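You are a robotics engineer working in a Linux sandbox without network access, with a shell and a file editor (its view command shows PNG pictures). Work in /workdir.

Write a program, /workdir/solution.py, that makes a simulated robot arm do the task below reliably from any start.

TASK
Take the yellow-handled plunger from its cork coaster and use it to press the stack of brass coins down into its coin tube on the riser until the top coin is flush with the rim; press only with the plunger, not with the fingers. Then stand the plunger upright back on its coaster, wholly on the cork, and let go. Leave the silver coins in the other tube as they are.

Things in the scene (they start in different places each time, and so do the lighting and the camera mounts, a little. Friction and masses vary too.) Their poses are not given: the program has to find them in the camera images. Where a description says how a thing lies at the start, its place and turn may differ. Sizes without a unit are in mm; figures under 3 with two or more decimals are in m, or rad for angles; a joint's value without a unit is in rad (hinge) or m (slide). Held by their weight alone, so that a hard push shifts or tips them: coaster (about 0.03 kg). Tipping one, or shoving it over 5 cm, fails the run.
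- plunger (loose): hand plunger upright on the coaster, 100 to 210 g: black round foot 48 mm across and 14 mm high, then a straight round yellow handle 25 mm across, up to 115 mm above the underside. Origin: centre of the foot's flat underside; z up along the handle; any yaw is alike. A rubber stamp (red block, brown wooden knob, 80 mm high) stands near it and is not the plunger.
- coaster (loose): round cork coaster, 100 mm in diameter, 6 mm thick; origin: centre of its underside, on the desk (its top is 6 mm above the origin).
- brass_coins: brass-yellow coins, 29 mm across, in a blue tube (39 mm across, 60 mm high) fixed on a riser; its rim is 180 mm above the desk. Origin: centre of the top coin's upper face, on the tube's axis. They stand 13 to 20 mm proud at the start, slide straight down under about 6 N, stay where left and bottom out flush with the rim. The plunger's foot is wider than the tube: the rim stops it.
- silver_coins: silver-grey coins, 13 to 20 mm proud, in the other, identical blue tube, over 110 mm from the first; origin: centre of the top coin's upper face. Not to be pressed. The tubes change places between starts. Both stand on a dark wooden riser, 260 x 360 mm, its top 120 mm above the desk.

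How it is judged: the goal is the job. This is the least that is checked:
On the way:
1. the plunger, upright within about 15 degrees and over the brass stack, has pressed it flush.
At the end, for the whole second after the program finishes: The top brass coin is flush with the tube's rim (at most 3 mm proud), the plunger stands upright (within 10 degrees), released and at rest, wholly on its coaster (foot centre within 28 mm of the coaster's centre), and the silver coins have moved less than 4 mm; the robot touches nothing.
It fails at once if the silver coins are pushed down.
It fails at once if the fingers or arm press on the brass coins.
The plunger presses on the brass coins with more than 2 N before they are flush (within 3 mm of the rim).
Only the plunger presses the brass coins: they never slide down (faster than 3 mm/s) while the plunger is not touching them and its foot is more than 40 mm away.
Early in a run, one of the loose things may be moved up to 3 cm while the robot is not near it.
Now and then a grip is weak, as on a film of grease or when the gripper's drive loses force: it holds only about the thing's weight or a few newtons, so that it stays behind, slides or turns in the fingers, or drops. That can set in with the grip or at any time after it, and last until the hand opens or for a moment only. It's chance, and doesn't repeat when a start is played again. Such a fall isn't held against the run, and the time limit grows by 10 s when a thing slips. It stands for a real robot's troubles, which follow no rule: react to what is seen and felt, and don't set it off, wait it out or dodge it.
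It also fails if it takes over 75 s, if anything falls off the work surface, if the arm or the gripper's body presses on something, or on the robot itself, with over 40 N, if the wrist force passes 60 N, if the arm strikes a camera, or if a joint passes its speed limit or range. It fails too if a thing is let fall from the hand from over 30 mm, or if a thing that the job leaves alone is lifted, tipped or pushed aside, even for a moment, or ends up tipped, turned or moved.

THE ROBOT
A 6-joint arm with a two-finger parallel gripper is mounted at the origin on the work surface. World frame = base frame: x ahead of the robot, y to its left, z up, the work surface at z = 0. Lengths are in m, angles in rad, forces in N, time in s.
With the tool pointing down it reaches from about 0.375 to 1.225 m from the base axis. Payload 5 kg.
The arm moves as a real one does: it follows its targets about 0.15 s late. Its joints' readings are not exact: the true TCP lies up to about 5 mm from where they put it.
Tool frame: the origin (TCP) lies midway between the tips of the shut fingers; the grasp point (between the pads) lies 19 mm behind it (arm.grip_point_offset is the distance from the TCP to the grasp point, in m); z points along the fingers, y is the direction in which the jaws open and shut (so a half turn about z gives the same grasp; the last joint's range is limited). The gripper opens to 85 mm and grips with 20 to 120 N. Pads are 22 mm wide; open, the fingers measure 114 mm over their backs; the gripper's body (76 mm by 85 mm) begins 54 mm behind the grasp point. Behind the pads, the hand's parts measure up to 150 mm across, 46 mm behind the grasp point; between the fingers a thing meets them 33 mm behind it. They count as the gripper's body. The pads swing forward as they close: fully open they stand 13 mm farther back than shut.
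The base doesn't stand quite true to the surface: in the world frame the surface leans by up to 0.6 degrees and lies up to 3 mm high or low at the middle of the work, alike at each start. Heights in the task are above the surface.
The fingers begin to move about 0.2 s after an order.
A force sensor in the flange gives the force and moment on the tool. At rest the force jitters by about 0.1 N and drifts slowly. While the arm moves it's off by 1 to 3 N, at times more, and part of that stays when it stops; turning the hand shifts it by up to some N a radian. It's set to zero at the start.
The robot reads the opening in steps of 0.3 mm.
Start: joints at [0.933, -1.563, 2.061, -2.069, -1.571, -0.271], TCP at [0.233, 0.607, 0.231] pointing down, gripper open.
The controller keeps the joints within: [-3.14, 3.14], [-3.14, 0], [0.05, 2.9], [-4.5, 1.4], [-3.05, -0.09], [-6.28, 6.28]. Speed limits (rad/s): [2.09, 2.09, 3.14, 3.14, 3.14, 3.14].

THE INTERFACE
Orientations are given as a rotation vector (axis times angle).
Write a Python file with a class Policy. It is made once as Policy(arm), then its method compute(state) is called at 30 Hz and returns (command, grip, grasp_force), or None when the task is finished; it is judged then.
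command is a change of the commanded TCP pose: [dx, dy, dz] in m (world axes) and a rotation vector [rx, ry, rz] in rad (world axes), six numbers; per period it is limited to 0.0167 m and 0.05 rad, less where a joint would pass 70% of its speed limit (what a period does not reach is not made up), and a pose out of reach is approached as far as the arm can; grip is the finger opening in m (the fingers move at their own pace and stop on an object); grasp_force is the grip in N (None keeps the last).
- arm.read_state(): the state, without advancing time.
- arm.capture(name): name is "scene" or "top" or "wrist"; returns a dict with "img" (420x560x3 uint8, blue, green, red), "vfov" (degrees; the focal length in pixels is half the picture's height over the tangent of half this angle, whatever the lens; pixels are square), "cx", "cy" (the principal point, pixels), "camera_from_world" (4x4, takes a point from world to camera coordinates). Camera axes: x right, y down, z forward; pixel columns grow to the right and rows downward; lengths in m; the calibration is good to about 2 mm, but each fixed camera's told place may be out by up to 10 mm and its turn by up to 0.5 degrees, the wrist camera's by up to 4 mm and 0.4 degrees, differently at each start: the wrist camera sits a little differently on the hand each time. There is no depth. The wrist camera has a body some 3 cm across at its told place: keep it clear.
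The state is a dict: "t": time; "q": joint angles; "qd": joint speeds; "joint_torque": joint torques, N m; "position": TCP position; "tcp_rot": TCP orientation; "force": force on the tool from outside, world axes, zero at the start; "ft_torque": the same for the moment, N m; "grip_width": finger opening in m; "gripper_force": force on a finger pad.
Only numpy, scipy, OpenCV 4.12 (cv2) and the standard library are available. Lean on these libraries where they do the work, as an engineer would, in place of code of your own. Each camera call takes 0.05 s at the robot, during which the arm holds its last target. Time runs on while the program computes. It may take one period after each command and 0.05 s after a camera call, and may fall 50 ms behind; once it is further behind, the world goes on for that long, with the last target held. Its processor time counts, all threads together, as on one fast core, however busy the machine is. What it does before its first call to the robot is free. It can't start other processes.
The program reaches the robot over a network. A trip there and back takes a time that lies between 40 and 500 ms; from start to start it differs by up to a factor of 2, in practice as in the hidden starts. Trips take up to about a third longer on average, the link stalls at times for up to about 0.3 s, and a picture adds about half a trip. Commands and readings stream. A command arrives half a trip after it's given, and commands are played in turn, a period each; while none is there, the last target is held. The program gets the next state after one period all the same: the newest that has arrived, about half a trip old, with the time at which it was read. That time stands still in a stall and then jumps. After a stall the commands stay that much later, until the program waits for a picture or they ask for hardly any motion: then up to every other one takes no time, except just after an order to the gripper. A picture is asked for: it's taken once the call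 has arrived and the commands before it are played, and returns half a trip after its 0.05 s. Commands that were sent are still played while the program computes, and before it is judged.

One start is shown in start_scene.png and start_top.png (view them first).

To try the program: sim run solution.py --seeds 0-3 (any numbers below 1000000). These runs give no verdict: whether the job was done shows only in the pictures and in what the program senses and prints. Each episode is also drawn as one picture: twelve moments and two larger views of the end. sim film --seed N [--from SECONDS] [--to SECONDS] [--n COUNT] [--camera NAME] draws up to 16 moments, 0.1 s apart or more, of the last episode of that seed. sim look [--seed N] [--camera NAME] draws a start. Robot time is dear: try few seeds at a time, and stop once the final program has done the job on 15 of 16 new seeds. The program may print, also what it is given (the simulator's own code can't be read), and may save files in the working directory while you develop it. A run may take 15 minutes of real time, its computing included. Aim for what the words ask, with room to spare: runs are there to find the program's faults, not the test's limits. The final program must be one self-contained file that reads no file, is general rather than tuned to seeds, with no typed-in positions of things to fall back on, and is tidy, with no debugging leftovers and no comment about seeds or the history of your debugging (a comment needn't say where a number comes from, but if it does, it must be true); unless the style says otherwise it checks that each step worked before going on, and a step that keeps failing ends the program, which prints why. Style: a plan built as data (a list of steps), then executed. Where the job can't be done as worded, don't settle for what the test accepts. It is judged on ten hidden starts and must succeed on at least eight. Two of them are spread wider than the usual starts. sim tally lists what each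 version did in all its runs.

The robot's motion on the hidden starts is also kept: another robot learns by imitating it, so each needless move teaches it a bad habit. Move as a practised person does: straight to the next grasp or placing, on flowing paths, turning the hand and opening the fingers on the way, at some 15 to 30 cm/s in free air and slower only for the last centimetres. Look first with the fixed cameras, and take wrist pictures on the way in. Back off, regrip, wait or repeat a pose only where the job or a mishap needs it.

View /workdir/start_scene.png

View /workdir/start_top.png

```bash
cd /workdir; ls -la; sim --help; sim run --help; sim look --help; sim film --help; nproc; python3 -V
```

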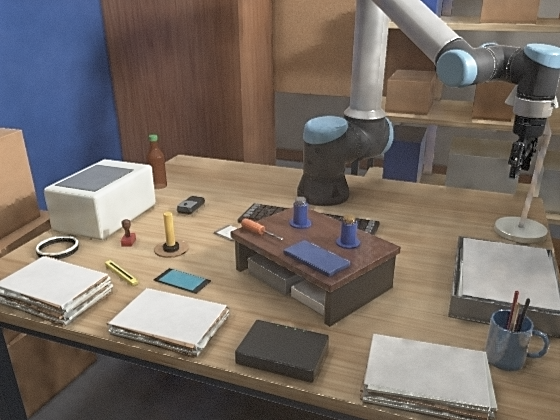

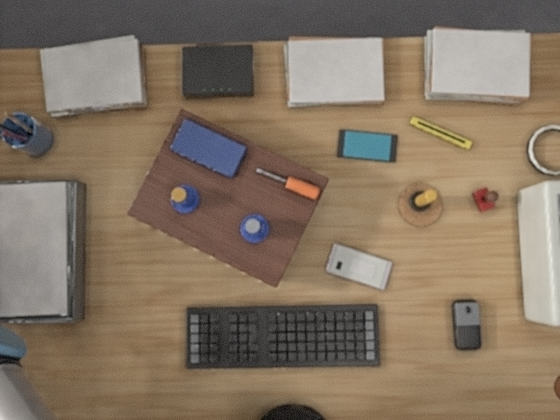

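```text
total 712
drwxr-xr-x  3 agent agent   4096 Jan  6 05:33 .
drwxr-xr-x 23 root  root    4096 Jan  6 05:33 ..
drwxr-xr-x  2 agent agent   4096 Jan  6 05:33 pics
-rw-r--r--  1 agent agent 373115 Jan  1  1970 start_scene.png
-rw-r--r--  1 agent agent 336636 Jan  1  1970 start_top.png
usage: sim [-h] {run,look,film,tally} ...

positional arguments:
  {run,look,film,tally}

options:
  -h, --help            show this help message and exit
usage: sim run [-h] [--seeds SEEDS] [--film] program

positional arguments:
  program

options:
  -h, --help     show this help message and exit
  --seeds SEEDS
  --film
usage: sim look [-h] [--seed SEED] [--camera CAMERA]

options:
  -h, --help       show this help message and exit
  --seed SEED
  --camera CAMERA
usage: sim film [-h] [--seed SEED] [--from START] [--to STOP] [--n N]
                [--camera CAMERA]

options:
  -h, --help       show this help message and exit
  --seed SEED
  --from START
  --to STOP
  --n N
  --camera CAMERA
4
Python 3.13.15
```

```bash
cd /workdir; for s in 0 1 2 3; do sim look --seed $s; done; sim look --seed 0 --camera wrist; ls pics; sim tally
```

```text
picture: /workdir/pics/look_1.png
picture: /workdir/pics/look_2.png
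picture: /workdir/pics/look_3.png
picture: /workdir/pics/look_4.png
picture: /workdir/pics/look_5.png
look_1.png
look_2.png
look_3.png
look_4.png
look_5.png
no runs yet
```

View /workdir/pics/look_1.png

View /workdir/pics/look_2.png

View /workdir/pics/look_5.png

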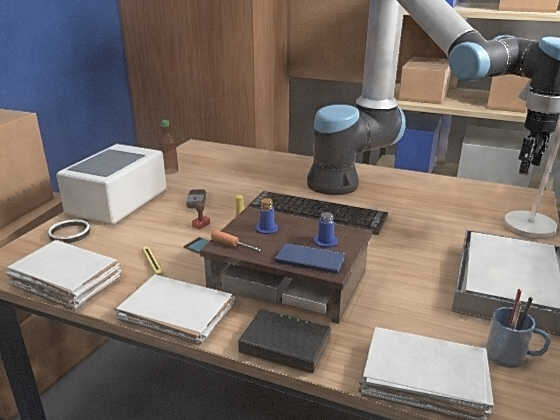

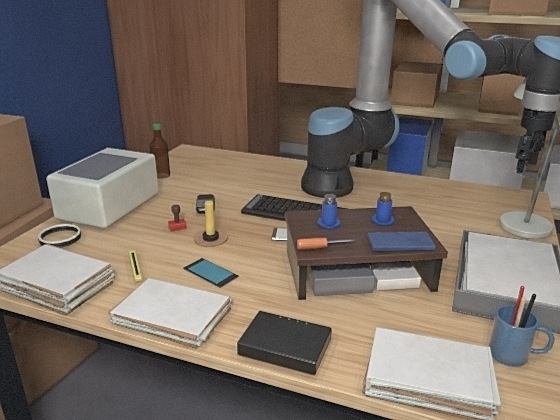

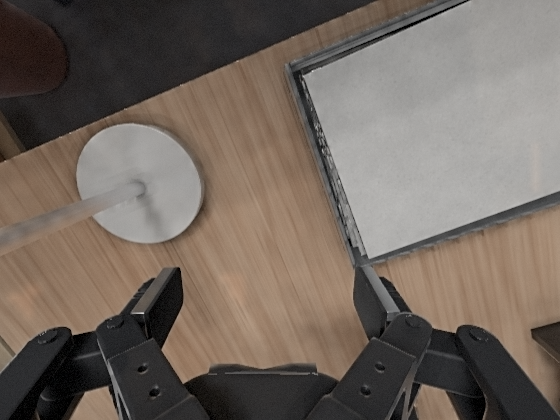

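```bash
cd /workdir; mkdir -p data; cat > cap.py <<'E'
import numpy as np, pickle, time, os
class Policy:
    def __init__(s, arm):
        s.arm=arm; s.n=0
        print([a for a in dir(arm) if not a.startswith('_')], arm.grip_point_offset)
        st=arm.read_state(); print(st)
        d={'st':st}
        for c in ('top','scene','wrist'):
            d[c]=arm.capture(c); print(c, arm.read_state()['t'], {k:v for k,v in d[c].items() if k!='img'})
        k=len(os.listdir('/workdir/data'))
        pickle.dump(d,open(f'/workdir/data/cap{k}.pkl','wb'))
    def compute(s, st):
        s.n+=1; print(st['t'], end=' ')
        if s.n>10: return None
        return np.zeros(6), 0.085, None
E
sim run cap.py --seeds 0-3; ls data pics
```

```text
seed 0: ran (2.65 s)
  peaks (forces smoothed over 0.04 s; joint_speed as a share of its limit): {'wrist_N': 0.03, 'joint_speed': 0.0}
  printed:
    ['PlanningError', 'capture', 'grip_point_offset', 'read_state'] 0.0187
    {'t': 0.0, 'q': array([ 0.93298316, -1.56330921,  2.06123215, -2.06879365, -1.57079943,
           -0.27104379]), 'qd': array([ 0.00063966, -0.00023037, -0.00131325, -0.00024062, -0.00117381,
           -0.00029234]), 'joint_torque': array([ 3.92357482e-01, -4.32468466e+01, -4.11119433e+01, -4.09779448e+00,
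            6.97711945e-03,  3.78785564e-03]), 'position': array([0.23312028, 0.60675787, 0.23133117]), 'tcp_rot': array([-2.58927389e+00, -1.77908169e+00, -1.12083111e-04]), 'force': array([0., 0., 0.]), 'ft_torque': array([-2.98052229e-05, -4.19369008e-04,  2.53680674e-04]), 'gripper_force': 0.0, 'grip_width': 0.08526}
    top 0.2 {'vfov': 41.90019776093701, 'cx': 278.3291413403943, 'cy': 212.9382060577644, 'camera_from_world': array([[-0.01016757, -0.99993574, -0.00501388, -0.00490497],
           [-0.99241403,  0.01070519, -0.12247361,  0.5380888 ],
           [ 0.12251942,  0.00373058, -0.99245911,  1.21065054],
           [ 0.        ,  0.        ,  0.        ,  1.        ]])}
    scene 0.5333 {'vfov': 44.35768417275098, 'cx': 280.6683028794757, 'cy': 213.27841796040093, 'camera_from_world': array([[-0.37312884,  0.92766644,  0.01448591,  0.18108504],
           [ 0.42000238,  0.18281549, -0.88891873, -0.09825687],
           [-0.82726832, -0.32559709, -0.45783584,  1.88446326],
           [ 0.        ,  0.        ,  0.        ,  1.        ]])}
    wrist 0.8333 {'vfov': 71.02775866395167, 'cx': 276.5853498762896, 'cy': 207.1769097076256, 'camera_from_world': array([[ 0.93399041, -0.35729489, -0.00150951, -0.00496359],
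           [-0.3398367 , -0.88964238,  0.30503681,  0.57986701],
           [-0.11033101, -0.28438847, -0.95233937,  0.579835  ],
           [ 0.        ,  0.        ,  0.        ,  1.        ]])}
    0.8333 0.8667 0.9083 0.95 0.9833 1.0 1.0333 1.075 1.1083 1.1417 1.1833 
seed 1: ran (2.46 s)
  peaks (forces smoothed over 0.04 s; joint_speed as a share of its limit): {'wrist_N': 0.03, 'joint_speed': 0.0}
  printed:
    ['PlanningError', 'capture', 'grip_point_offset', 'read_state'] 0.0187
    {'t': 0.0, 'q': array([ 0.9330036 , -1.56329048,  2.06120364, -2.06881399, -1.57079365,
           -0.27098972]), 'qd': array([-0.00013165,  0.00031335, -0.00114874,  0.00017716,  0.00097249,
            0.00068087]), 'joint_torque': array([ 3.94420036e-01, -4.32593189e+01, -4.11072358e+01, -4.09638198e+00,
            1.74874348e-02,  8.84054847e-03]), 'position': array([0.23312015, 0.60678202, 0.2313396 ]), 'tcp_rot': array([-2.58929123e+00, -1.77902952e+00, -1.53882154e-04]), 'force': array([0., 0., 0.]), 'ft_torque': array([0.00486073, 0.0032403 , 0.00183157]), 'gripper_force': 0.0, 'grip_width': 0.08526}
    top 0.175 {'vfov': 41.90019776093701, 'cx': 278.3291413403943, 'cy': 212.9382060577644, 'camera_from_world': array([[-0.01983836, -0.99972353, -0.01262172,  0.02020832],
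           [-0.99104064,  0.02133065, -0.13184635,  0.52931612],
           [ 0.13207913,  0.00989302, -0.99118981,  1.22596077],
           [ 0.        ,  0.        ,  0.        ,  1.        ]])}
    scene 0.4 {'vfov': 44.35768417275098, 'cx': 280.6683028794757, 'cy': 213.27841796040093, 'camera_from_world': array([[-0.35477428,  0.93485878,  0.01320099,  0.16906731],
           [ 0.41226046,  0.1690923 , -0.8952369 , -0.11058441],
           [-0.83915226, -0.31216478, -0.44539491,  1.8674109 ],
           [ 0.        ,  0.        ,  0.        ,  1.        ]])}
    wrist 0.6833 {'vfov': 71.02775866395167, 'cx': 276.5853498762896, 'cy': 207.1769097076256, 'camera_from_world': array([[ 0.93399036, -0.35729502, -0.00150962, -0.00496927],
           [-0.3398368 , -0.88964234,  0.30503681,  0.57986498],
           [-0.11033115, -0.28438841, -0.95233937,  0.57984028],
           [ 0.        ,  0.        ,  0.        ,  1.        ]])}
    0.6833 0.7083 0.75 0.7667 0.8083 0.8333 0.8833 0.9083 0.9333 0.9667 1.0083 
seed 2: ran (3.0 s)
  peaks (forces smoothed over 0.04 s; joint_speed as a share of its limit): {'wrist_N': 0.03, 'joint_speed': 0.0}
  printed:
    ['PlanningError', 'capture', 'grip_point_offset', 'read_state'] 0.0187
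    {'t': 0.0, 'q': array([ 0.93303112, -1.56328978,  2.06121679, -2.06879555, -1.57081589,
           -0.27097332]), 'qd': array([-0.00027074, -0.00038303,  0.000513  ,  0.00062601,  0.00043204,
           -0.00111247]), 'joint_torque': array([ 3.92391651e-01, -4.32677029e+01, -4.11123150e+01, -4.09798409e+00,
            7.84015733e-03, -6.86795218e-03]), 'position': array([0.23310107, 0.60677438, 0.23132878]), 'tcp_rot': array([-2.58930733e+00, -1.77906176e+00, -1.17269529e-04]), 'force': array([0., 0., 0.]), 'ft_torque': array([-7.46176477e-05,  7.06157186e-04,  5.32508510e-04]), 'gripper_force': 0.0, 'grip_width': 0.08526}
    top 0.3 {'vfov': 41.90019776093701, 'cx': 278.3291413403943, 'cy': 212.9382060577644, 'camera_from_world': array([[ 0.01371793, -0.99972478,  0.01903128, -0.01807552],
           [-0.99152535, -0.01605955, -0.12891695,  0.54187513],
           [ 0.12918711, -0.01710152, -0.99147276,  1.23551938],
           [ 0.        ,  0.        ,  0.        ,  1.        ]])}
    scene 0.7 {'vfov': 44.35768417275098, 'cx': 280.6683028794757, 'cy': 213.27841796040093, 'camera_from_world': array([[-0.37413284,  0.92724789, -0.01536143,  0.203727  ],
           [ 0.42572462,  0.1570115 , -0.89112622, -0.11939997],
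           [-0.82388299, -0.33993932, -0.45349541,  1.8921299 ],
           [ 0.        ,  0.        ,  0.        ,  1.        ]])}
    wrist 1.1 {'vfov': 71.02775866395167, 'cx': 276.5853498762896, 'cy': 207.1769097076256, 'camera_from_world': array([[ 0.93399042, -0.35729486, -0.0015095 , -0.0049705 ],
           [-0.3398367 , -0.88964245,  0.30503661,  0.57986063],
           [-0.11033092, -0.28438829, -0.95233943,  0.57984316],
           [ 0.        ,  0.        ,  0.        ,  1.        ]])}
    1.1 1.1333 1.1833 1.2083 1.2417 1.2833 1.3167 1.325 1.3583 1.4167 1.4417 
seed 3: ran (2.93 s)
  peaks (forces smoothed over 0.04 s; joint_speed as a share of its limit): {'wrist_N': 0.03, 'joint_speed': 0.0}
  printed:
    ['PlanningError', 'capture', 'grip_point_offset', 'read_state'] 0.0187
    {'t': 0.0, 'q': array([ 0.93301129, -1.56329346,  2.06119637, -2.06879788, -1.57076614,
           -0.27100049]), 'qd': array([-4.54424773e-04,  6.74017295e-04, -7.42213075e-05,  8.48038942e-04,
           -4.64140075e-04, -8.50545490e-04]), 'joint_torque': array([ 3.84431032e-01, -4.32817888e+01, -4.11144577e+01, -4.08731337e+00,
            1.23284249e-02, -1.38063119e-03]), 'position': array([0.23310864, 0.60678797, 0.23134405]), 'tcp_rot': array([-2.58925493e+00, -1.77903976e+00, -1.31114762e-04]), 'force': array([0., 0., 0.]), 'ft_torque': array([-0.00382658,  0.00059935,  0.0029171 ]), 'gripper_force': 0.0, 'grip_width': 0.08526}
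    top 0.275 {'vfov': 41.90019776093701, 'cx': 278.3291413403943, 'cy': 212.9382060577644, 'camera_from_world': array([[ 0.02355384, -0.99964789, -0.01221897,  0.00184212],
           [-0.99498265, -0.02225163, -0.09754174,  0.51475486],
           [ 0.0972355 ,  0.01445515, -0.99515642,  1.25105717],
           [ 0.        ,  0.        ,  0.        ,  1.        ]])}
    scene 0.6333 {'vfov': 44.35768417275098, 'cx': 280.6683028794757, 'cy': 213.27841796040093, 'camera_from_world': array([[-0.37175739,  0.9283156 , -0.00515724,  0.20521839],
           [ 0.42411761,  0.16489705, -0.89046798, -0.11742614],
           [-0.8257849 , -0.33322532, -0.45501669,  1.8895561 ],
           [ 0.        ,  0.        ,  0.        ,  1.        ]])}
    wrist 1.0417 {'vfov': 71.02775866395167, 'cx': 276.5853498762896, 'cy': 207.1769097076256, 'camera_from_world': array([[ 0.93399044, -0.3572948 , -0.00150947, -0.00496523],
           [-0.33983664, -0.88964244,  0.30503671,  0.57986318],
           [-0.11033092, -0.28438839, -0.9523394 ,  0.57983797],
           [ 0.        ,  0.        ,  0.        ,  1.        ]])}
    1.0417 1.0667 1.1 1.15 1.175 1.2083 1.2417 1.275 1.2917 1.325 1.375 
seed 0 drawn, picture: /workdir/pics/film_4_0.png
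seed 1 drawn, picture: /workdir/pics/film_4_1.png
seed 2 drawn, picture: /workdir/pics/film_4_2.png
seed 3 drawn, picture: /workdir/pics/film_4_3.png
4 run
data:
cap0.pkl
cap1.pkl
cap2.pkl
cap3.pkl

pics:
film_4_0.png
film_4_1.png
film_4_2.png
film_4_3.png
look_1.png
look_2.png
look_3.png
look_4.png
look_5.png
```

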